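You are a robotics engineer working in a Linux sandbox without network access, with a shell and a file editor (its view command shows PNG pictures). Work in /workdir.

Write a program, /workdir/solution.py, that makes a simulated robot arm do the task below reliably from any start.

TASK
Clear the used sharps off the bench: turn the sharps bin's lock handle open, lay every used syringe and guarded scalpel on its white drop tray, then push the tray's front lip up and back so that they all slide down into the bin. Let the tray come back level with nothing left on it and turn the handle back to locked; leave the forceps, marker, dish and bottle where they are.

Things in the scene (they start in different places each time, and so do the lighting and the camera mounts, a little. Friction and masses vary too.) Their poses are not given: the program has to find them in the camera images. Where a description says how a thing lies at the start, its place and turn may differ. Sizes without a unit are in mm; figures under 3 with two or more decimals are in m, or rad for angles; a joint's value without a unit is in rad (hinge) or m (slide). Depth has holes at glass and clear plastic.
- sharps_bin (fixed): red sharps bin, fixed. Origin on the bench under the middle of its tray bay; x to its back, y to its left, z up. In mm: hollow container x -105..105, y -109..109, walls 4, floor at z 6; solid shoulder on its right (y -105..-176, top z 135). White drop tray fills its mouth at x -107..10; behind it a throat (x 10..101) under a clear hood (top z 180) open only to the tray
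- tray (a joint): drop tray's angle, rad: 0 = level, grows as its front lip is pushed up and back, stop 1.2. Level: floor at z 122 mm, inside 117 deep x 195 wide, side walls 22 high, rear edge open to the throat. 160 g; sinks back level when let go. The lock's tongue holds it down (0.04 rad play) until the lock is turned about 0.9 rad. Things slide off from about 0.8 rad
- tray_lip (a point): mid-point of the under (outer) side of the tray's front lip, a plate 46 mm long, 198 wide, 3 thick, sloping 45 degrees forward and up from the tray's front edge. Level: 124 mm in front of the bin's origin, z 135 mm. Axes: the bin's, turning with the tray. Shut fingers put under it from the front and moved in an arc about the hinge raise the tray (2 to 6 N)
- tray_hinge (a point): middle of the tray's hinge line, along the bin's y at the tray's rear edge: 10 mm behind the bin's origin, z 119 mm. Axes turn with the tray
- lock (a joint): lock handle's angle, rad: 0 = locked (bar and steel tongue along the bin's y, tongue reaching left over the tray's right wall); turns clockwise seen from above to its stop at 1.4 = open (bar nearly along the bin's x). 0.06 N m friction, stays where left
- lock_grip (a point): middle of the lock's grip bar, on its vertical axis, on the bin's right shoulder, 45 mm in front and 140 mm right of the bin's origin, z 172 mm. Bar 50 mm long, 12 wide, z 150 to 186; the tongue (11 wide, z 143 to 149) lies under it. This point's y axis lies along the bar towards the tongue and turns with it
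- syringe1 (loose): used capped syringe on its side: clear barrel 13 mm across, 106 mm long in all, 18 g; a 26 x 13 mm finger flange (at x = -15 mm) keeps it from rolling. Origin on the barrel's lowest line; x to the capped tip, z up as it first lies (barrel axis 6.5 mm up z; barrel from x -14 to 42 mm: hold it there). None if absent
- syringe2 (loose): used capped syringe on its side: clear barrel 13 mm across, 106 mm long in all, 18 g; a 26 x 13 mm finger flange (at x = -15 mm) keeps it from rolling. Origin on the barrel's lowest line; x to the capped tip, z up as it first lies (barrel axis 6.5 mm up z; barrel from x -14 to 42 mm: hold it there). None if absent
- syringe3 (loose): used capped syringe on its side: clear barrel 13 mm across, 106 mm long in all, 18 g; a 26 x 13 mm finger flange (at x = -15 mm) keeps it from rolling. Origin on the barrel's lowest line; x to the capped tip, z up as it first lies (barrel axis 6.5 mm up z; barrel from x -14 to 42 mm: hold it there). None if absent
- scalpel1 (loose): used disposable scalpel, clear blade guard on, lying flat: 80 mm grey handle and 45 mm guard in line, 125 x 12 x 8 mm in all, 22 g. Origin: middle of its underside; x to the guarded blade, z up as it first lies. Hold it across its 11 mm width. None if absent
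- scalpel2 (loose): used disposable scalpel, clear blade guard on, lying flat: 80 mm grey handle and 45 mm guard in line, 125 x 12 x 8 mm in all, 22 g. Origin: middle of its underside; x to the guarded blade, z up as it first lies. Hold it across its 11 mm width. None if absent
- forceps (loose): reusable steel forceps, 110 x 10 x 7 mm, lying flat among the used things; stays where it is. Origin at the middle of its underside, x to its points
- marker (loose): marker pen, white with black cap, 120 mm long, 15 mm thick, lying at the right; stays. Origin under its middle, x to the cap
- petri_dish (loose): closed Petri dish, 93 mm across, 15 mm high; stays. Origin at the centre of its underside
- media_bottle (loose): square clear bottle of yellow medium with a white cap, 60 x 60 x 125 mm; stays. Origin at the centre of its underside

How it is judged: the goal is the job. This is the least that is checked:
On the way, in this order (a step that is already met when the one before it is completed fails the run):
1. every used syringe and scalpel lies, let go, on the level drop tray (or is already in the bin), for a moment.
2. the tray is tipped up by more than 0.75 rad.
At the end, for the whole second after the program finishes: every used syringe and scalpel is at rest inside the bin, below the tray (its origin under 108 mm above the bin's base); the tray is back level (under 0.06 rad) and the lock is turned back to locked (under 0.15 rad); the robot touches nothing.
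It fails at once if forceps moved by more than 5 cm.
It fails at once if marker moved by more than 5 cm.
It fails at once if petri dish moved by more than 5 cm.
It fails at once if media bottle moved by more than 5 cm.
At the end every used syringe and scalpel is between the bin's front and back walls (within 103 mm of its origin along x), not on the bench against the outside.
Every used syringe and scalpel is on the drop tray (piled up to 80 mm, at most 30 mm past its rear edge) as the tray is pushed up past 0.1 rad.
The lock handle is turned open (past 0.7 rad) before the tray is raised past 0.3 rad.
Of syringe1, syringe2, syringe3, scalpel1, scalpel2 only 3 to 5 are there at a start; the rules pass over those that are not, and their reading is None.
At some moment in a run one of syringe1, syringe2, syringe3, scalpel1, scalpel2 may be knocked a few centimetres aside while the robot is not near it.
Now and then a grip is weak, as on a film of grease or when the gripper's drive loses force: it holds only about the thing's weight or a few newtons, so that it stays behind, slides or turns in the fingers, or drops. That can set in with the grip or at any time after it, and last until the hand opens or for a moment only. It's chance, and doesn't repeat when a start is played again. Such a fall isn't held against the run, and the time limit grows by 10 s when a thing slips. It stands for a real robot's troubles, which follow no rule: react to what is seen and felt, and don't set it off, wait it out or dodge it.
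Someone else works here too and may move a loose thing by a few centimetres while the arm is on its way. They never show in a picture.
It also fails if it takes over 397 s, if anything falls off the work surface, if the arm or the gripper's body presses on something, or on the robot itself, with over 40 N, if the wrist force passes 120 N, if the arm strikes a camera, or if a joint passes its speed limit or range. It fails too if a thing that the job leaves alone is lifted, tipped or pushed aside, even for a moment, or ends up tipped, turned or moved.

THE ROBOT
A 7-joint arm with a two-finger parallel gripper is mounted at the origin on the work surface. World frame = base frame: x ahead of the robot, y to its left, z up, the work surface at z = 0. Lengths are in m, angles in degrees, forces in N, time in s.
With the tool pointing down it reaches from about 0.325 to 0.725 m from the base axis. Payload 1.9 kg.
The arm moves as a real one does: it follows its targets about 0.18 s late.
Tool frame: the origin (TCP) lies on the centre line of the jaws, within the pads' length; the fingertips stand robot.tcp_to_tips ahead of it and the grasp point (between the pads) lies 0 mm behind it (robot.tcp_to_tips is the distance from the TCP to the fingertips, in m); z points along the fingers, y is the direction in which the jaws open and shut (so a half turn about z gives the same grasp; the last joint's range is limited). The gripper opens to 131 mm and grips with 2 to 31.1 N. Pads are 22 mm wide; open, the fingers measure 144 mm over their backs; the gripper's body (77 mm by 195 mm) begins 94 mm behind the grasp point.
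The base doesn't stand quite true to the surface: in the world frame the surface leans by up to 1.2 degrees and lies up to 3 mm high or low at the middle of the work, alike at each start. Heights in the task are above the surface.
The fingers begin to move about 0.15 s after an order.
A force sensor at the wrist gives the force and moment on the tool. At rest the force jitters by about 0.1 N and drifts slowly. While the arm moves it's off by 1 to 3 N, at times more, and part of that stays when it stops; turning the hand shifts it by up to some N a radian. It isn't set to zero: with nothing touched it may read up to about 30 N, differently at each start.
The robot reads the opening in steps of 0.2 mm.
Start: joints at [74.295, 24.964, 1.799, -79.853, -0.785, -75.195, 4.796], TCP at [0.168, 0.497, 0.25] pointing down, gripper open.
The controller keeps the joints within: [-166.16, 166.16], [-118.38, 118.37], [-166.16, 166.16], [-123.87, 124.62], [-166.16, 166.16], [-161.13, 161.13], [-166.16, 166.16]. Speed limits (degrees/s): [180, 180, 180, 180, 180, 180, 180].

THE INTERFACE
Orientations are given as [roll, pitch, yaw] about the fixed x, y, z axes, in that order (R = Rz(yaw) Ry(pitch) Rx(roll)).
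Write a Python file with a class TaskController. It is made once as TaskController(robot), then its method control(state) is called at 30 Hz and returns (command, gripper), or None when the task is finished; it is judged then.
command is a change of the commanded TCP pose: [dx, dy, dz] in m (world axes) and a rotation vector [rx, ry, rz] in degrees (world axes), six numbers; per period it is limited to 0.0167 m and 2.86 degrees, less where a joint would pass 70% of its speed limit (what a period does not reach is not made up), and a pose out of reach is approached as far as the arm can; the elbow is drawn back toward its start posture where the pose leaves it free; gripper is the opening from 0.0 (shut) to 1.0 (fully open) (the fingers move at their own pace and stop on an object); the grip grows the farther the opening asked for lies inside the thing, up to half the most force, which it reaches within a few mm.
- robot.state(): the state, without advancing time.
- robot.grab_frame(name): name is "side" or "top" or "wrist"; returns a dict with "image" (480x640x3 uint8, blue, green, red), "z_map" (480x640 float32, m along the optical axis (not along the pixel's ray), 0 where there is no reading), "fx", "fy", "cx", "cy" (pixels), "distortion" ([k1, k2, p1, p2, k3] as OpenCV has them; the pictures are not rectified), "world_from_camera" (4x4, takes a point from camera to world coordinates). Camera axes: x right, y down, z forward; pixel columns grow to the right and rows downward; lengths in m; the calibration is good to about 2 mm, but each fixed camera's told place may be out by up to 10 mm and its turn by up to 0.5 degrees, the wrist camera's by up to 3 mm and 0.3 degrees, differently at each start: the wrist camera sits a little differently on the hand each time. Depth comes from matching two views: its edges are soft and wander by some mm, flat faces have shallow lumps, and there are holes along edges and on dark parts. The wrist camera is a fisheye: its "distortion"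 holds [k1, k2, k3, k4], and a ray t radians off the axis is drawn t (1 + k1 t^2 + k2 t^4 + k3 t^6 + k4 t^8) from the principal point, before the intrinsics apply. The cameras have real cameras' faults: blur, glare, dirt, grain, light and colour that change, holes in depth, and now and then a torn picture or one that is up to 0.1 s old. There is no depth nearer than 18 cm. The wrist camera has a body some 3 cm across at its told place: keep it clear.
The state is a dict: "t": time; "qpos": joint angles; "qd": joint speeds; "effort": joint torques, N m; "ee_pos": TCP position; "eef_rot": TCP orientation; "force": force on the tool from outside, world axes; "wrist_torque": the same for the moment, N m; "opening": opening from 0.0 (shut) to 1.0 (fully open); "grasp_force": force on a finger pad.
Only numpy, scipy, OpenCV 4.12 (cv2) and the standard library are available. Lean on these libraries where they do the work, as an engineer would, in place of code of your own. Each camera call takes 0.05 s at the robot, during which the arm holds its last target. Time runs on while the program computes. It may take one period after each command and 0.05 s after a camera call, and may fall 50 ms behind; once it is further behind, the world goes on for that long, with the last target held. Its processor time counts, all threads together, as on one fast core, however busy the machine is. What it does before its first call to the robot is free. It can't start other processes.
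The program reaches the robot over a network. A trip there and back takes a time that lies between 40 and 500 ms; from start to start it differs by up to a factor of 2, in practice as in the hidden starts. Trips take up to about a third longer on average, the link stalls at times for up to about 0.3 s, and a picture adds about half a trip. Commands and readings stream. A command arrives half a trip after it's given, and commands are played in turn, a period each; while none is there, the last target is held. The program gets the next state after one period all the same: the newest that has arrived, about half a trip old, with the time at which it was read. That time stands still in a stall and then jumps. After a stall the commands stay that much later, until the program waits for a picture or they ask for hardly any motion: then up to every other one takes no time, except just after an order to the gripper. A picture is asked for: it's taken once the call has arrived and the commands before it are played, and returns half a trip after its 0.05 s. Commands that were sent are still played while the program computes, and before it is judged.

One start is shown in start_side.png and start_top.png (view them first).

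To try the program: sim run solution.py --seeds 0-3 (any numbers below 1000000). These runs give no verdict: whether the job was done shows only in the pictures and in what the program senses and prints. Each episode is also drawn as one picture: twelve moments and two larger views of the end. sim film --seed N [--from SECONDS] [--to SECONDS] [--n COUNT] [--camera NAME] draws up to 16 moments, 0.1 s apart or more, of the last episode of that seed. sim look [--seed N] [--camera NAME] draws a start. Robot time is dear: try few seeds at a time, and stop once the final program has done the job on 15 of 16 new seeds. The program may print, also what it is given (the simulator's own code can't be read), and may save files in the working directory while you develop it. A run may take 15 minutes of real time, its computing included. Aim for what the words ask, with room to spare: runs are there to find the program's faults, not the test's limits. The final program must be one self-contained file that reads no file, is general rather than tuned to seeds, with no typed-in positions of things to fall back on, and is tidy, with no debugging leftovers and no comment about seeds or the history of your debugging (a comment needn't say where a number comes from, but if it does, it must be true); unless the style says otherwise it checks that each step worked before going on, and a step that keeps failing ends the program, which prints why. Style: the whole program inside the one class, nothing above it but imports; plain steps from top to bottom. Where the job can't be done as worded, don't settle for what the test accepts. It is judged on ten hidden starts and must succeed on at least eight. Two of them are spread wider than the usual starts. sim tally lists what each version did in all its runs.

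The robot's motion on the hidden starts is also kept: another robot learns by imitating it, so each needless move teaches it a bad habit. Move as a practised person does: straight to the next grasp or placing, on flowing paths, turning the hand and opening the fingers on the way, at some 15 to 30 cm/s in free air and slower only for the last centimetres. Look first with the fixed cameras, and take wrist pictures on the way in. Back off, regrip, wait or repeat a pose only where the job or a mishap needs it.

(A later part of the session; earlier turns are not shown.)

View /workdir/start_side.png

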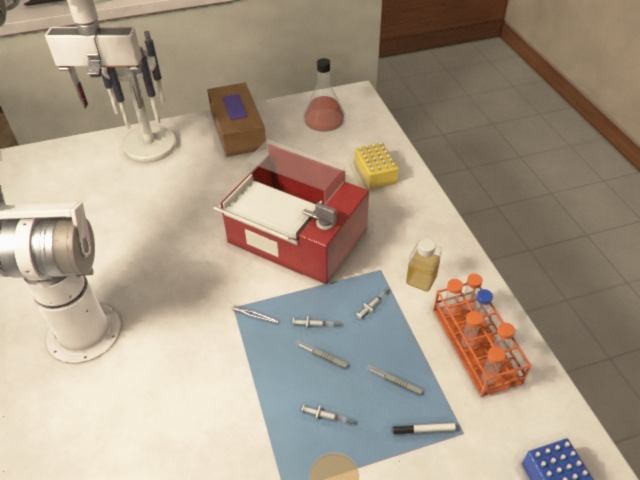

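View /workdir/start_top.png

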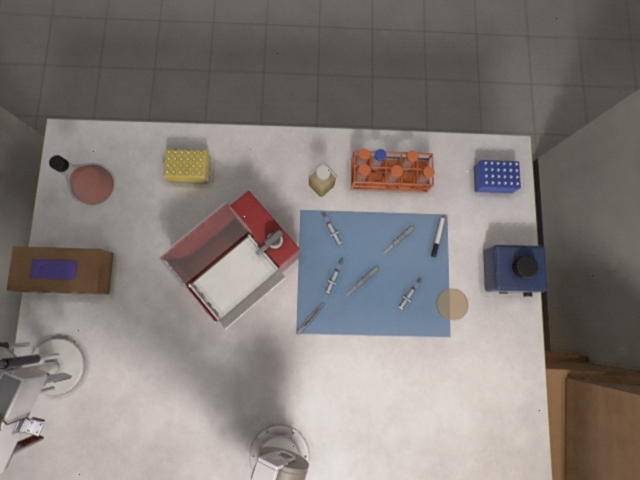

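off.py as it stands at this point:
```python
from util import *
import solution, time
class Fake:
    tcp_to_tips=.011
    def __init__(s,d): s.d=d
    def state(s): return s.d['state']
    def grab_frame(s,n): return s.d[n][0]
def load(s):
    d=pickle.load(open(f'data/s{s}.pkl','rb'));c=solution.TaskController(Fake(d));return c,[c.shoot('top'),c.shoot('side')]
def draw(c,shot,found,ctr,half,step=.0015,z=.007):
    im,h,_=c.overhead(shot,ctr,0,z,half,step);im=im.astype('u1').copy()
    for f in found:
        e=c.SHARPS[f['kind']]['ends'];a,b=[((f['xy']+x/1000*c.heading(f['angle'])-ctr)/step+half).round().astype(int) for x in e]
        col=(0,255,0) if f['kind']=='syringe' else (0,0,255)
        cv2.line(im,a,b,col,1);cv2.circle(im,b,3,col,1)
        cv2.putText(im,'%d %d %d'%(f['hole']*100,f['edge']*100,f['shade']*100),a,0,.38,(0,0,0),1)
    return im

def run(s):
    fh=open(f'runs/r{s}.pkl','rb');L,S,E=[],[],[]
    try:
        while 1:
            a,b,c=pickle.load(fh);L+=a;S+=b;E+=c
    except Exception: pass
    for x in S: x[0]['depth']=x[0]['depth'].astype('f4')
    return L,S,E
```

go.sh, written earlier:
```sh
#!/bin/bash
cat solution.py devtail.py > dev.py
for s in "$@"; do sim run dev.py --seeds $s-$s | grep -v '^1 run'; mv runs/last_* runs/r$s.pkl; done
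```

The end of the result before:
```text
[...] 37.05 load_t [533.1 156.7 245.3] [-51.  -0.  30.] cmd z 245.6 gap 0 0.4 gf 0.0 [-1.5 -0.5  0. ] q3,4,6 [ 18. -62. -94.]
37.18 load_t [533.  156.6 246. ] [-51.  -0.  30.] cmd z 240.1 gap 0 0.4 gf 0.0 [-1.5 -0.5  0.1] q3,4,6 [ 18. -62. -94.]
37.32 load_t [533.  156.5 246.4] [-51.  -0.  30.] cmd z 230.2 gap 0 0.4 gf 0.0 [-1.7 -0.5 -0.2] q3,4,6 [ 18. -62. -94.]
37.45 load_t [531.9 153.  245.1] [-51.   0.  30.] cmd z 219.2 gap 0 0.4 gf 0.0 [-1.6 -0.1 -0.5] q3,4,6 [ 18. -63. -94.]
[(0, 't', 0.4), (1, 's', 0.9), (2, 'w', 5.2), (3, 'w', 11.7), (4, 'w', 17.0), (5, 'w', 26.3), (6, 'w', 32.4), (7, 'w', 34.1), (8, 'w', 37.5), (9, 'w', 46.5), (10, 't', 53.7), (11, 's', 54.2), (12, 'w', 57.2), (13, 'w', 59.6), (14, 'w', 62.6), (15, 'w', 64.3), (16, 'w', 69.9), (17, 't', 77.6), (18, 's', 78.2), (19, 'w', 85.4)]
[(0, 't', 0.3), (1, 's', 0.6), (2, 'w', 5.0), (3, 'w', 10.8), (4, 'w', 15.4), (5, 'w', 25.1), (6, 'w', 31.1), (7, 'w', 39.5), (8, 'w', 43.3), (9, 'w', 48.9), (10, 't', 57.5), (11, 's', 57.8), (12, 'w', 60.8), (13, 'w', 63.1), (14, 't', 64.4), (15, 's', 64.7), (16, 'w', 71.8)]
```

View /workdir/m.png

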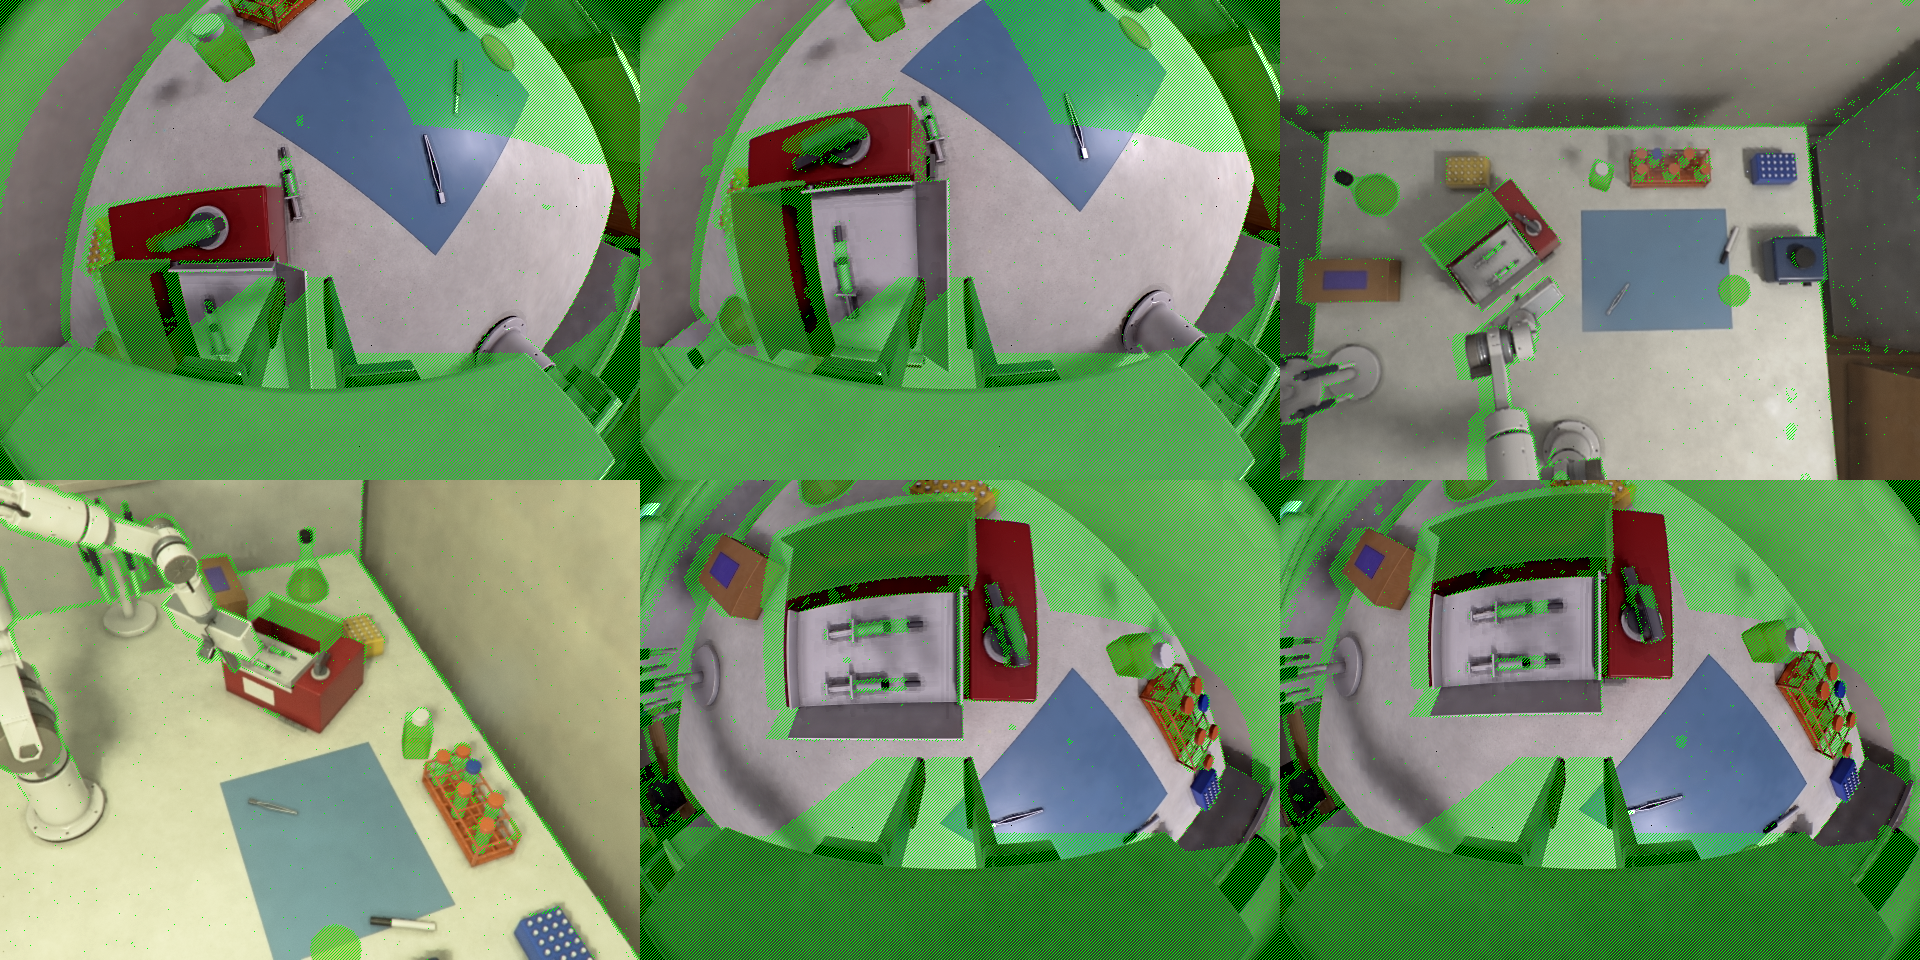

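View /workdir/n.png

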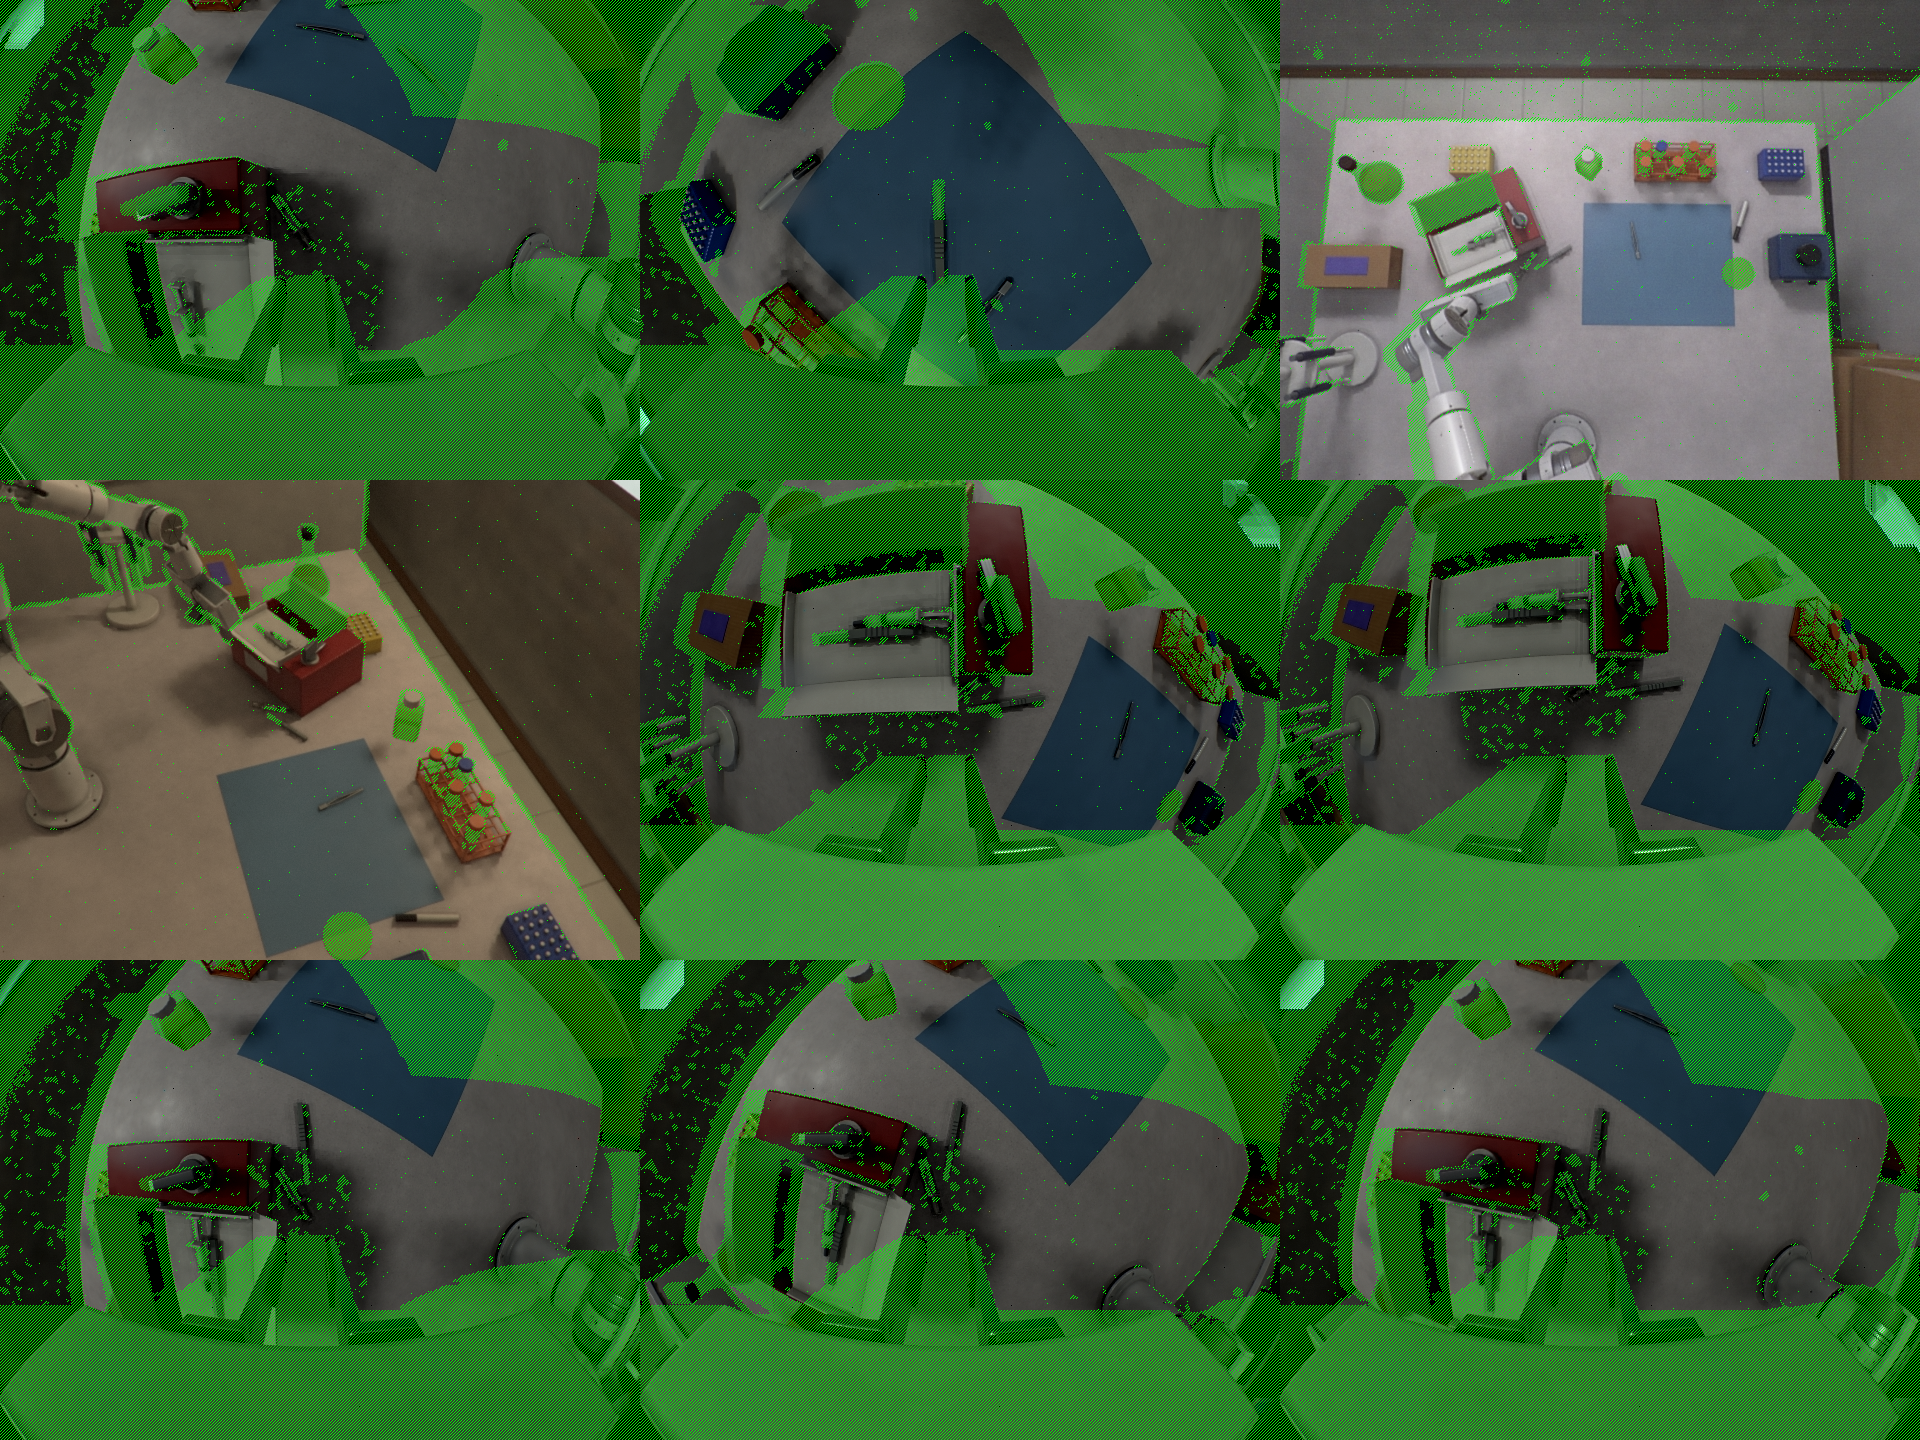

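```bash
cd /workdir; cat > dips.py <<'E'
from off import *
import glob,sys
n=0
for fn in (sys.argv[1:] or [f[6:-4] for f in sorted(glob.glob('runs/r*.pkl'))]):
    if fn in('9112',): continue
    L,S,E=run(fn);i=0
    while i<len(L):
        if L[i][4]=='load_tray' and L[i][2]==0 and L[i][0]['grasp_force']>12 and L[i][3][2]<.04:
            j=i
            while j<len(L) and L[j][2]==0 and L[j][0]['opening']*131>1: j+=1
            seg=L[i:j];n+=1;g=np.array([l[0]['grasp_force'] for l in seg]);o=np.array([l[0]['opening']*131 for l in seg])
            if len(g)>3 and g.min()<13:
                k=np.argmax(g<13);print(fn,'t %.1f'%seg[k][0]['t'],'after %.2f'%(seg[k][0]['t']-seg[0][0]['t']),'z %.0f'%(seg[k][3][2]*1000),'n',(g<13).sum(),'gf',g[k:k+12].round(1),'op %.1f->%.1f'%(o[2],o[-1]))
            i=j+15
        i+=1
print(n)
E
python3 dips.py
```

```text
102 t 30.4 after 1.00 z 90 n 69 gf [5.2 4.2 4.  3.9 3.9 3.9 3.9 3.9 3.9 3.9 3.9 3.9] op 10.9->10.9
106 t 32.3 after 0.20 z 12 n 11 gf [4.9 2.  1.2 1.1 1.  1.  1.  0.9 0.5 0.  0. ] op 12.4->1.7
106 t 36.3 after 0.20 z 12 n 12 gf [6.5 1.5 0.8 0.6 0.6 0.6 0.5 0.4 0.  0.  0.  0. ] op 12.4->1.1
107 t 22.8 after 0.21 z 12 n 12 gf [6.5 2.7 0.6 0.4 0.4 0.4 0.4 0.2 0.  0.  0.  0. ] op 12.6->1.1
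108 t 13.5 after 0.22 z 12 n 13 gf [6.5 2.  0.5 0.3 0.3 0.3 0.3 0.3 0.3 0.2 0.  0. ] op 12.4->1.7
109 t 14.9 after 1.34 z 149 n 50 gf [9.8 8.6 6.7 6.4 6.4 6.3 6.3 6.3 6.3 6.3 6.3 6.3] op 12.6->12.6
109 t 22.8 after 0.29 z 12 n 3 gf [ 6.5  2.3  1.7 15.6 15.6 15.5 15.6 15.6 15.6 15.6 15.6 15.6] op 12.4->12.4
110 t 24.4 after 0.67 z 55 n 4 gf [11.6  3.7  2.   1.6 15.7 15.6 15.5 15.5 15.5 15.5 15.5 15.5] op 12.4->12.4
110 t 41.7 after 0.20 z 12 n 11 gf [6.6 2.8 1.6 1.4 1.4 1.4 1.4 0.  0.  0.  0. ] op 10.9->1.3
36 t 14.4 after 0.57 z 44 n 1 gf [ 3.6 15.6 15.5 15.5 15.5 15.5 15.5 15.6 15.5 15.5 15.5 15.6] op 12.2->12.2
36 t 23.9 after 0.21 z 12 n 103 gf [8.7 5.  4.  3.8 3.8 3.8 3.8 3.8 3.8 3.8 3.8 3.8] op 12.4->12.8
4 t 23.7 after 1.70 z 206 n 4 gf [ 4.9  2.4  2.   1.9 15.6 15.6 15.6 15.5 15.5 15.5 15.5 15.5] op 10.7->9.8
9111 t 13.5 after 0.60 z 55 n 10 gf [3.8 0.  0.  0.  0.  0.  0.  0.  0.  0. ] op 12.2->1.3
9111 t 29.3 after 2.00 z 180 n 9 gf [0. 0. 0. 0. 0. 0. 0. 0. 0.] op 12.4->2.0
9111 t 34.5 after 0.37 z 15 n 10 gf [ 8.7  3.6  2.   1.8  1.7  1.7  1.7 15.5 15.5 15.5 15.5 15.5] op 12.2->1.7
9111 t 41.6 after 0.20 z 12 n 11 gf [4.9 1.6 1.1 1.  0.9 0.9 0.9 0.  0.  0.  0. ] op 10.9->1.1
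9111 t 47.2 after 1.93 z 177 n 9 gf [0. 0. 0. 0. 0. 0. 0. 0. 0.] op 10.7->1.5
83
```

```bash
cd /workdir && cat -n solution.py | sed -n 1,430p
```

```bash
cd /workdir && cat -n solution.py | sed -n 431,900p
```

```bash
cd /workdir && cat devtail.py go.sh p1.py dips.py dry.py; sim tally
```

```text
     1	import itertools
     2	
     3	import cv2
     4	import numpy as np
     5	from scipy.ndimage import gaussian_filter1d
     6	from scipy.optimize import least_squares
     7	from scipy.spatial.transform import Rotation
     8	
     9	
    10	class TaskController:
    11	    """Unlock the sharps bin, lay the sharps on its tray, tip them in and lock it again.
    12	
    13	    All geometry is in the bench frame: the base frame, leaned so that the bench is z = 0.
    14	    A hand pose is [x, y, z, yaw, roll, pitch] in m and degrees: yaw is the heading of the
    15	    wrist camera's side, roll turns about that heading and pitch about the jaws' axis.
    16	    """
    17	
    18	    class Failure(Exception):
    19	        """A step that cannot be done."""
    20	
    21	    # Robot. The bench plane, z = slope . (x, y) + offset, was measured by touching it.
    22	    RATE = 30
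    23	    BENCH_SLOPE, BENCH_OFFSET = (0.0163, 0.0003), -0.0106
    24	    ARM_SHOULDER, UPPER_ARM, FOREARM, WRIST_TO_TCP = (0.005, 0.0, 0.292), 0.426, 0.353, 0.328
    25	    WRIST_TURN, JOINT_SPEED = 140, 85.0
    26	    FULL_GAP, PICK_GAP, TIGHT_GAP, RELEASE_GAP, LOCK_GAP = 0.131, 0.030, 0.023, 0.019, 0.036
    27	    FAST, MEDIUM, SLOW, TURN_SPEED = 0.28, 0.15, 0.06, 72.0
    28	    MARGIN = 0.012
    29	
    30	    # Bin, in its own frame.
    31	    LOCK = np.array([-0.045, -0.140, 0.172])
    32	    HINGE = np.array([0.010, 0.0, 0.119])
    33	    LIP_EDGE = np.array([-0.1403, 0.0, 0.1513])
    34	    TRAY_Z, SHOULDER_Z = 0.122, 0.135
    35	    BIN_BLOCKS = ((-0.105, 0.105, -0.176, 0.109, 0.135), (-0.107, 0.010, -0.103, 0.103, 0.144),
    36	                  (-0.141, -0.124, -0.099, 0.099, 0.153), (-0.124, -0.107, -0.099, 0.099, 0.138),
    37	                  (-0.112, 0.010, -0.097, 0.097, 0.122), (0.010, 0.105, -0.109, 0.109, 0.180),
    38	                  (-0.072, -0.018, -0.152, -0.128, 0.186))
    39	    LOCK_OPEN, LOCK_SHUT = 1.33, 0.02
    40	    ROWS = (-0.025, -0.056, -0.087, -0.0405, -0.0715)
    41	
    42	    # Sharps, in mm along their own x: ends, the clear part (a hole in depth), the places to
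    43	    # hold with their cost, and edges that run along (x0, x1, half width) or across (x, y0, y1).
    44	    SHARPS = {
    45	        "syringe": dict(ends=(-48, 58), clear=(-14, 42), width=13, holds={8: 0, 18: 5, 28: 12, -31: 60},
    46	                        along=((-44, -18, 4), (-11, 41, 6), (43, 57, 3)),
    47	                        across=((-17, 5, 13), (-13, 6, 13), (-48, 0, 6), (19, 0, 5), (26, 0, 5))),
    48	        "scalpel": dict(ends=(-62.5, 62.5), clear=(17.5, 62.5), width=12,
    49	                        holds={-3: 0, 5: 4, -15: 6, -28: 15, -44: 35, 34: 45},
    50	                        along=((-61, 16, 5.5), (20, 61, 5)), across=((-62.5, 0, 5),)),
    51	    }
    52	
    53	    NOT_THERE = "it is not where it was expected"
    54	
    55	    def __init__(self, robot):
    56	        normal = np.array([-self.BENCH_SLOPE[0], -self.BENCH_SLOPE[1], 1.0])
    57	        self.lean = Rotation.align_vectors([normal], [[0, 0, 1]])[0]
    58	        self.templates = {step: self.draw_templates(step) for step in (1, 2)}
    59	        self.robot = robot
    60	        self.tips = robot.tcp_to_tips
    61	        self.state = robot.state()
    62	        self.pose = self.measured_pose()
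    63	        self.velocity = np.zeros(6)
    64	        self.gap = self.FULL_GAP
    65	        self.wrist_shifts = []
    66	        self.fixed_shifts = []
    67	        self.laid = 0
    68	        self.loose_on_tray = False
    69	        self.load = None
    70	        self.lost_at = None
    71	        self.steps = self.job()
    72	
    73	    def control(self, state):
    74	        self.state = state
    75	        try:
    76	            return next(self.steps), self.gap / self.FULL_GAP
    77	        except StopIteration:
    78	            return None
    79	        except self.Failure as failure:
    80	            print(f"Stopped: {failure}")
    81	            return None
    82	
    83	    # ------------------------------------------------------------------ the job
    84	
    85	    def job(self):
    86	        sharps = self.survey()
    87	        yield from self.measure_bin()
    88	        yield from self.turn_lock(0.0, self.LOCK_OPEN)
    89	        yield from self.load_tray(sharps)
    90	        yield from self.empty_tray()
    91	        yield from self.turn_lock(self.LOCK_OPEN, self.LOCK_SHUT)
    92	        yield from self.move([(self.raised(self.pose, 0.06), self.MEDIUM)])
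    93	        print(f"Done: {self.laid} sharps are in the bin and it is locked.")
    94	
    95	    def survey(self):
    96	        """Find the bin, the sharps and the points of all else with the fixed cameras."""
    97	        for _ in range(3):
    98	            shots = [self.shoot("top"), self.shoot("side")]
    99	            sharps = self.sharps_on_bench(shots)
   100	            self.bin = self.find_bin(shots)
   101	            if self.bin is not None and len(sharps) >= 3:
   102	                break
   103	        if self.bin is None or not sharps:
   104	            raise self.Failure("the fixed cameras do not show the bin and the sharps")
   105	        self.clutter = np.vstack([self.cloud(shot, 1, solid=True)[0] for shot in shots])
   106	        return sharps
   107	
   108	    def measure_bin(self):
   109	        """Fit the bin in a wrist picture on the way to its lock."""
   110	        self.gap = self.LOCK_GAP
   111	        for aside in (0.0, -0.02, -0.04):
   112	            above = self.at_bin(self.LOCK + [0, aside - 0.005, 0.10], 90)
   113	            views = [above + [0, 0, 0, 0, roll, 0] for roll in (0, -6, -12, -18)]
   114	            yield from self.move([(next(filter(self.reachable, views), views[-1]), self.FAST)])
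   115	            shot = yield from self.wrist_picture()
   116	            fit = self.fit_bin(shot)
   117	            if fit is not None:
   118	                self.bin = fit
   119	                self.map_obstacles()
   120	                return
   121	        raise self.Failure("the bin's shoulder is not clear in the wrist pictures")
   122	
   123	    def turn_lock(self, start, end):
   124	        """Take the lock's bar from above, turn it and let go."""
   125	        grip = self.LOCK + [0, 0, 0.003]
   126	        before, after = (self.at_bin(grip, 90 - np.degrees(a)) for a in (start, end))
   127	        self.gap = self.LOCK_GAP
   128	        yield from self.move([(self.raised(before, 0.045), self.FAST),
   129	                              (self.raised(before, 0.02), self.MEDIUM), (before, self.SLOW)])
   130	        for _ in range(3):
   131	            yield from self.set_gap(0.008, 0.3)
   132	            yield from self.move([(after, self.SLOW)], turn_speed=60)
   133	            turned = yield from self.wait(2.0, lambda: abs(self.measured_pose()[3] - after[3]) < 3)
   134	            # Jaws that lie flat on the 12 mm bar have it at the hand's own angle.
   135	            square = turned and 0.009 < self.opening() < 0.0145
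   136	            yield from self.set_gap(self.PICK_GAP, 0.2 if square else 0.5)
   137	            if square:
   138	                return
   139	        raise self.Failure("the lock handle does not follow the fingers")
   140	
   141	    def load_tray(self, sharps):
   142	        """Carry sharps to the tray until the fixed cameras show none on the bench."""
   143	        expected, troubles = len(sharps), []
   144	        while sharps:
   145	            sharps.sort(key=lambda s: (s["kind"] != "syringe", np.linalg.norm(s["xy"] - self.bin[:2])))
   146	            sharp = sharps.pop(0)
   147	            trouble = yield from self.carry(sharp, sharps)
   148	            if trouble:
   149	                print(f"Leaving a sharp for later: {trouble}.")
   150	                troubles.append((sharp, trouble))
   151	                if len(troubles) > 5:
   152	                    raise self.Failure(f"a sharp is still on the bench: {trouble}")
   153	            if not sharps:
   154	                yield from self.travel(self.lip_standoff(), gap=0.0)
   155	                cameras = ("top", "side") if troubles or self.loose_on_tray else ("side",)
   156	                sharps = self.sharps_on_bench([self.shoot(name) for name in cameras])
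   157	                if self.laid >= expected:
   158	                    # With all accounted for, what a close look did not confirm is a trick of the light.
   159	                    unconfirmed = [sharp for sharp, trouble in troubles if trouble == self.NOT_THERE]
   160	                    sharps = [sharp for sharp in sharps if not self.known(sharp, unconfirmed)]
   161	        if self.laid < expected:
   162	            print(f"Only {self.laid} of the {expected} sharps first seen are known to be on the tray.")
   163	
   164	    def carry(self, sharp, others):
   165	        """Pick one sharp, again if it slips, and lay it on the tray; return the trouble, if any."""
   166	        for _ in range(4):
   167	            sharp = yield from self.look_closely(sharp, others)
   168	            if sharp is None:
   169	                return self.NOT_THERE
   170	            plan = self.plan_grasp(sharp)
   171	            if plan is None:
   172	                return "there is no room for the hand"
   173	            self.gap = plan["gap"]
   174	            if (yield from self.travel(plan["grasp"], land=True, stop=self.force_guard(15))):
   175	                print("The fingers met something on the way down; looking again.")
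   176	                yield from self.move([(self.raised(self.pose, 0.04), self.MEDIUM)])
   177	                continue
   178	            yield from self.set_gap(0.0, 0.3)
   179	            if (yield from self.deliver(plan)):
   180	                self.laid += 1
   181	                return None
   182	            x, y = self.to_bin(self.lost_at)
   183	            if -0.125 < x < 0.01 and abs(y) < 0.085:
   184	                print("The sharp slipped out over the tray.")
   185	                self.laid += 1
   186	                self.loose_on_tray = True
   187	                return None
   188	            print("The sharp slipped out; taking it again.")
   189	            if np.linalg.norm(self.lost_at - plan["grasp"][:2]) > 0.02:
   190	                sharp = dict(kind=sharp["kind"], xy=self.lost_at, clear=self.lost_at, angle=None,
   191	                             by_fixed=False)
   192	        return "it keeps slipping"
   193	
   194	    def deliver(self, plan):
   195	        """Take the gripped sharp to its place and let go; return False if it slips out on the way."""
   196	        self.load, self.lost_at = plan["load"], None
   197	        for _ in range(3):
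   198	            pressed = self.force_guard(30)
   199	            stopped = yield from self.travel(plan["place"], land=True, stop=lambda: self.grip_lost() or pressed())
   200	            if not stopped or self.lost_at is not None:
   201	                self.load = None
   202	                if not stopped:
   203	                    yield from self.set_gap(max(self.RELEASE_GAP, self.opening() + 0.006), 0.2)
   204	                return not stopped
   205	            print("The hand met something on the way to the tray; coming in higher.")
   206	            plan["place"][2] += 0.012
   207	            yield from self.move([(self.raised(self.pose, 0.05), self.MEDIUM)])
   208	        raise self.Failure("the way to the tray is blocked")
   209	
   210	    def grip_lost(self):
   211	        if self.opening() < 0.0035:
   212	            self.lost_at = self.measured_pose()[:2]
   213	        return self.lost_at is not None
   214	
   215	    def look_closely(self, sharp, others):
   216	        """Go to a spot on the way in to a sharp and find it in a wrist picture, or return None."""
   217	        doubtful = []
   218	        for distances in ((0.12, 0.16, 0.21) if sharp["angle"] is not None else (0.19, 0.23), (0.22, 0.27)):
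   219	            view = self.plan_view(doubtful[0] if doubtful else sharp, distances)
   220	            if view is None:
   221	                continue
   222	            yield from self.travel(view, gap=self.PICK_GAP)
   223	            shot = yield from self.wrist_picture()
   224	            seen = self.recognise(shot, sharp, others)
   225	            if seen is None:
   226	                continue
   227	            unmoved = seen["kind"] == sharp["kind"] and np.linalg.norm(seen["xy"] - sharp["xy"]) < 0.018
   228	            if seen["score"] > 1.15 and unmoved and sharp["by_fixed"]:
   229	                self.fixed_shifts.append(seen["xy"] - sharp["xy"])
   230	                self.map_obstacles()
   231	            if seen["score"] > 1.15 or (unmoved and seen["edge"] > 0.4):
   232	                return seen
   233	            doubtful.append(seen)
   234	        return max(doubtful, key=lambda s: s["score"], default=None)
   235	
   236	    def recognise(self, shot, sharp, others):
   237	        """The sharp in a wrist picture: in its old place, or else the nearest that is none of the others."""
   238	        placed = sharp["angle"] is not None
   239	        found = self.find_sharps(shot, sharp["xy"], (0.15, 0.15) if placed else (0.22, 0.22))
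   240	        in_place = [s for s in found if placed and self.known(s, [sharp])]
   241	        if placed and not in_place:
   242	            # Glare can drown the hole in depth; then the outline alone confirms the sharp.
   243	            outline = self.fit_sharp(shot, sharp["clear"], sharp["angle"], (18, 18), holes_count=False)
   244	            if outline["kind"] == sharp["kind"] and outline["edge"] > 0.4 and outline["core"] > 0.7:
   245	                in_place = [outline]
   246	        return min(in_place or [s for s in found if not self.known(s, others)], default=None,
   247	                   key=lambda s: np.linalg.norm(s["xy"] - sharp["xy"]) + 0.06 * (s["kind"] != sharp["kind"])
   248	                   - 0.1 * s["score"])
   249	
   250	    def empty_tray(self):
   251	        """Tip the tray by its lip, let it down again, and see that it is level and bare."""
   252	        for angle in (1.02, 1.12, 1.12):
   253	            self.gap = 0.0
   254	            stroke = np.linspace(0, 1, 13)
   255	            rise = [self.lip_pose(angle * u, 0.034 - 0.010 * u, -0.002) for u in stroke]
   256	            fall = [self.lip_pose(angle * (1 - u), np.interp(u, [0, 0.4, 1], [0.024, 0.034, 0.026]), 0.004)
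   257	                    for u in stroke[1:]]
   258	            entry = [(self.lip_standoff(), self.FAST), (self.lip_pose(0, 0.054, 0.013), self.MEDIUM),
   259	                     (self.lip_pose(0, 0.054, 0.004), self.SLOW), (rise[0], self.SLOW)]
   260	            if (yield from self.move(entry + [(p, 0.11) for p in rise[1:]], stop=self.force_guard(25))):
   261	                print("The tray resists; letting it down.")
   262	                fall = [pose for pose in fall[:-1] if pose[2] < self.pose[2]] + fall[-1:]
   263	            else:
   264	                yield from self.wait(0.5)
   265	            view = self.at_bin([-0.125, -0.04, 0.235], 90 - np.degrees(self.LOCK_OPEN))
   266	            away = [(self.lip_pose(0, 0.024, 0.018), 0.1), (self.lip_standoff(), self.FAST), (view, self.FAST)]
   267	            yield from self.move([(p, 0.13) for p in fall] + away)
   268	            if self.tray_is_bare((yield from self.wrist_picture())):
   269	                return
   270	            print("The tray is not bare and level; tipping it again.")
   271	        raise self.Failure("something stays on the tray")
   272	
   273	    def tray_is_bare(self, shot):
   274	        """Whether the tray is level with no sharp outline on its floor."""
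   275	        centre = self.at_bin([-0.050, 0, 0], 0)[:2]
   276	        colour, holes, height = self.overhead(shot, centre, self.bin[2], self.TRAY_Z, (49, 82), 0.001)
   277	        shade = cv2.GaussianBlur(np.log(colour.mean(axis=2) + 15), (0, 0), 1.0)
   278	        outline = (np.hypot(*np.gradient(shade)) > 0.06) & (self.ridges(colour) > 0.1)
   279	        front = height[:, :40][holes[:, :40] == 0]
   280	        print('TRAY', outline.sum(), front.size, np.median(front))
   281	        return outline.sum() < 300 and (front.size < 500 or np.median(front) < 0.009)
   282	
   283	    # ------------------------------------------------------------------ planning
   284	
   285	    def plan_grasp(self, sharp):
   286	        """The plainest grasp of a sharp that keeps the hand clear, with its pose on the tray, or None.
   287	
   288	        Beside something tall the hand leans along the sharp (pitch) or across it (roll), or comes
   289	        down askew and lets the closing jaws turn the sharp.
   290	        """
   291	        model = self.SHARPS[sharp["kind"]]
   292	        crowding = {hold: self.crowding(sharp, hold) for hold in model["holds"]}
   293	        options = sorted((model["holds"][hold] + 60 * crowding[hold] + 3.5 * abs(skew) + abs(pitch)
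   294	                          + abs(roll) * (1 + 0.25 * abs(roll) + 0.1 * abs(pitch) + 0.1 * abs(skew)), hold, skew, roll, pitch)
   295	                         for hold, skew, roll, pitch in itertools.product(
   296	                             model["holds"], range(-24, 25, 12), range(-18, 19, 6), range(-40, 41, 10)))
   297	        best, best_cost = None, np.inf
   298	        for cost, hold, skew, roll, pitch in options:
   299	            if cost >= best_cost:
   300	                break
   301	            spot = np.r_[sharp["xy"] + hold / 1000 * self.heading(sharp["angle"]), 0]
   302	            gap = (self.TIGHT_GAP if roll or crowding[hold] > 0.15 else self.PICK_GAP) + 0.0004 * abs(skew)
   303	            pinch = self.pinch_pose(spot, sharp["angle"] + skew, roll, pitch, gap)
   304	            room = self.room(pinch, gap)
   305	            cost += 15000 * max(self.MARGIN - room, 0)
   306	            if room < 0.003 or cost >= best_cost:
   307	                continue
   308	            # A half turn gives the same grasp, on the bench and on the tray: turn the least.
   309	            turns = [(pinch[3] + 180 * k, (-1) ** k, tray) for k in range(-3, 2) for tray in (-90, 90)]
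   310	            turns.sort(key=lambda t: abs(t[0] - self.pose[3]) + abs(t[0] - self.bin[2] - t[2]) + 0.3 * t[2])
   311	            for yaw, forward, tray_yaw in turns:
   312	                if abs(yaw - np.degrees(np.arctan2(spot[1], spot[0]))) > self.WRIST_TURN:
   313	                    continue
   314	                grasp = np.r_[pinch[:3], yaw, forward * roll, forward * pitch]
   315	                load = tuple(forward * np.subtract(model["ends"], hold) / 1000)
   316	                place = self.place_pose(-np.mean(load), tray_yaw, grasp[5])
   317	                if (self.reachable([grasp, place])
   318	                        and self.room(place, self.RELEASE_GAP, floor=self.TRAY_Z + 0.035) > 0.006):
   319	                    best, best_cost = dict(grasp=grasp, place=place, gap=gap, load=load, room=room), cost
   320	                    break
   321	        return best
   322	
   323	    def plan_view(self, sharp, distances):
   324	        """A pose on the way in that has the sharp ahead of the fingers, out of their shadow in depth."""
   325	        plan = sharp["angle"] is not None and self.plan_grasp(sharp)
   326	        yaw, *lean = plan["grasp"][3:] if plan else (self.pose[3], 0, 0)
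   327	        ahead = max(0.025, 0.035 + (sharp["xy"] - sharp["clear"]) @ self.heading(yaw))
   328	        ahead += 0.4 * max(distances[0] - 0.16, 0)
   329	        out, left = self.axes(yaw) @ sharp["xy"] / np.linalg.norm(sharp["xy"])
   330	        tilts = ((0, 0), lean, (15 * left, -15 * out), (-12 * left, 12 * out), (0, -20), (15, 0), (-15, 0))
   331	        views = []
   332	        for tilt, distance in itertools.product(tilts, distances):
   333	            view = np.r_[sharp["xy"], 0, yaw, tilt]
   334	            view[:3] -= self.rotation(view).apply([ahead, 0, distance])
   335	            if self.reachable(view) and self.room(view, self.PICK_GAP) > 0.025:
   336	                if self.in_sight(view, sharp["clear"]):
   337	                    return view
   338	                views.append(view)
   339	        return views[0] if views else None
   340	
   341	    def in_sight(self, view, xy):
   342	        """Whether no obstacle comes near the line from the wrist camera to a spot on the bench."""
   343	        line = view[:3] + self.rotation(view).apply(self.camera_mount) - np.r_[xy, 0]
   344	        points = self.obstacles[self.obstacles[:, 2] > 0.05] - np.r_[xy, 0]
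   345	        return np.linalg.norm(np.cross(points, line), axis=1).min() > 0.018 * np.linalg.norm(line)
   346	
   347	    def pinch_pose(self, spot, yaw, roll, pitch, gap):
   348	        """The pose that has the pads around a rod lying at `spot`, as low as the fingertips can go."""
   349	        pose = np.r_[spot + [0, 0, 0.005], yaw, roll, pitch]
   350	        axes = self.rotation(pose).as_matrix()
   351	        along, across = abs(axes[2, :2])
   352	        tip_height = 0.0095 * along + max(0.010 * across + 0.0007, (gap / 2 + 0.0035) * across - 0.0005)
   353	        pose[:3] += axes[:, 2] * ((tip_height - 0.005) / axes[2, 2] - self.tips)
   354	        return pose
   355	
   356	    def place_pose(self, off_centre, tray_yaw, pitch):
   357	        """Where the next sharp goes: across the tray, three on its floor and two between them."""
   358	        lean = np.clip(pitch, -30, 30)
   359	        lift = 0.002 + 0.07 * np.sin(np.radians(abs(pitch - lean)))
   360	        if self.laid >= 3 or self.loose_on_tray:
   361	            lift += 0.012
   362	        row = self.ROWS[self.laid % len(self.ROWS)]
   363	        spot = self.at_bin([row, off_centre * np.sign(tray_yaw), self.TRAY_Z + lift], tray_yaw)
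   364	        return self.pinch_pose(spot[:3], spot[3], 0, lean, self.RELEASE_GAP)
   365	
   366	    def lip_pose(self, angle, overlap, standoff):
   367	        """Shut fingers holding the tray at `angle`, their tips `overlap` below the lip's edge.
   368	
   369	        The fingers lean back under the lip as far as the elbow allows. Callers let the overlap
   370	        shrink along a stroke, so that friction carries the lip and cannot wedge it.
   371	        """
   372	        edge = self.HINGE + Rotation.from_rotvec([0, angle, 0]).apply(self.LIP_EDGE - self.HINGE)
   373	        for lean in range(24, -1, -1):
   374	            if self.reachable(self.at_bin(self.LIP_EDGE + [0.04 * np.sin(np.radians(lean)) - 0.022, 0, -0.04],
   375	                                          0, -lean)):
   376	                break
   377	        slope = max(np.radians(90 - lean), np.pi / 4 + angle)
   378	        corner = edge + overlap * np.array([np.cos(slope), 0, -np.sin(slope)]) - [standoff, 0, 0]
   379	        pose = self.at_bin(corner, 0, -lean)
   380	        pose[:3] -= self.rotation(pose).apply([0.011, 0, self.tips])
   381	        return pose
   382	
   383	    def lip_standoff(self):
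   384	        return self.lip_pose(0, -0.035, 0.012)
   385	
   386	    def joints(self, poses):
   387	        """Rough joint angles, leaving out the third, of an arm that keeps its elbow up."""
   388	        poses = np.atleast_2d(poses)
   389	        hand = self.rotation(poses)
   390	        x, y, z = (poses[:, :3] - hand.apply([0, 0, self.WRIST_TO_TCP]) - self.ARM_SHOULDER).T
   391	        a, b = self.UPPER_ARM, self.FOREARM
   392	        elbow = np.arccos(np.clip((x * x + y * y + z * z - a * a - b * b) / (2 * a * b), -1, 1))
   393	        base = np.arctan2(y, x)
   394	        lift = np.arctan2(np.hypot(x, y), z) - np.arctan2(b * np.sin(elbow), a + b * np.cos(elbow))
   395	        forearm = Rotation.from_euler("ZY", np.c_[base, lift + elbow])
   396	        wrist = (forearm.inv() * hand * Rotation.from_quat([0, 0, 1, 0])).as_euler("ZYZ")
   397	        return np.degrees(np.c_[base, lift, elbow, wrist])
   398	
   399	    def reachable(self, poses, slack=0.0):
   400	        """Whether the elbow is off its limits and the wrist is well bent."""
   401	        _, _, elbow, twist, bend, _ = self.joints(poses).T
   402	        return bool(np.all((elbow > 32 - 3 * slack) & (elbow < 122 + slack) & (abs(twist) < 75) & (bend > 24 - slack)))
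   403	
   404	    def room(self, pose, gap, floor=0.0):
   405	        """The least distance from the hand, and what it carries, to obstacles higher than `floor`."""
   406	        boxes = [(0.0385, 0.0975, -0.20, -0.094), (0.02, gap / 2 + 0.04, -0.094, -0.08),
   407	                 (0.012, gap / 2 + 0.018, -0.08, -0.035), (0.011, gap / 2 + 0.011, -0.035, self.tips)]
   408	        near = self.obstacles[self.obstacles[:, 2] > max(floor + 0.004, pose[2] - 0.04)] - pose[:3]
   409	        near = near[(abs(near[:, 0]) < 0.16) & (abs(near[:, 1]) < 0.16)]
   410	        if not len(near):
   411	            return 0.05
   412	        in_hand = self.rotation(pose).as_matrix().T @ near.T
   413	        distances = [self.box_distance(in_hand, *box) for box in boxes]
   414	        if self.load:
   415	            level = np.vstack([self.axes(pose[3]) @ near[:, :2].T - [[np.mean(self.load)], [0]], near[:, 2]])
   416	            distances.append(self.box_distance(level, np.ptp(self.load) / 2 + 0.004, 0.013, -0.013, 0.003))
   417	        return min(0.05, *distances)
   418	
   419	    @staticmethod
   420	    def box_distance(points, half_x, half_y, z0, z1):
   421	        x, y, z = points
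   422	        out = np.array([abs(x) - half_x, abs(y) - half_y, np.maximum(z0 - z, z - z1)])
   423	        return (np.sqrt((np.maximum(out, 0) ** 2).sum(axis=0)) + np.minimum(out.max(axis=0), 0)).min()
   424	
   425	    # ------------------------------------------------------------------ motion
   426	
   427	    def travel(self, goal, land=False, gap=None, stop=None):
   428	        """Go to a pose on the lowest arc that is clear; `land` comes down on it slowly."""
   429	        width = max(self.gap, 0.013)
   430	        leave = self.way_out(width)
```

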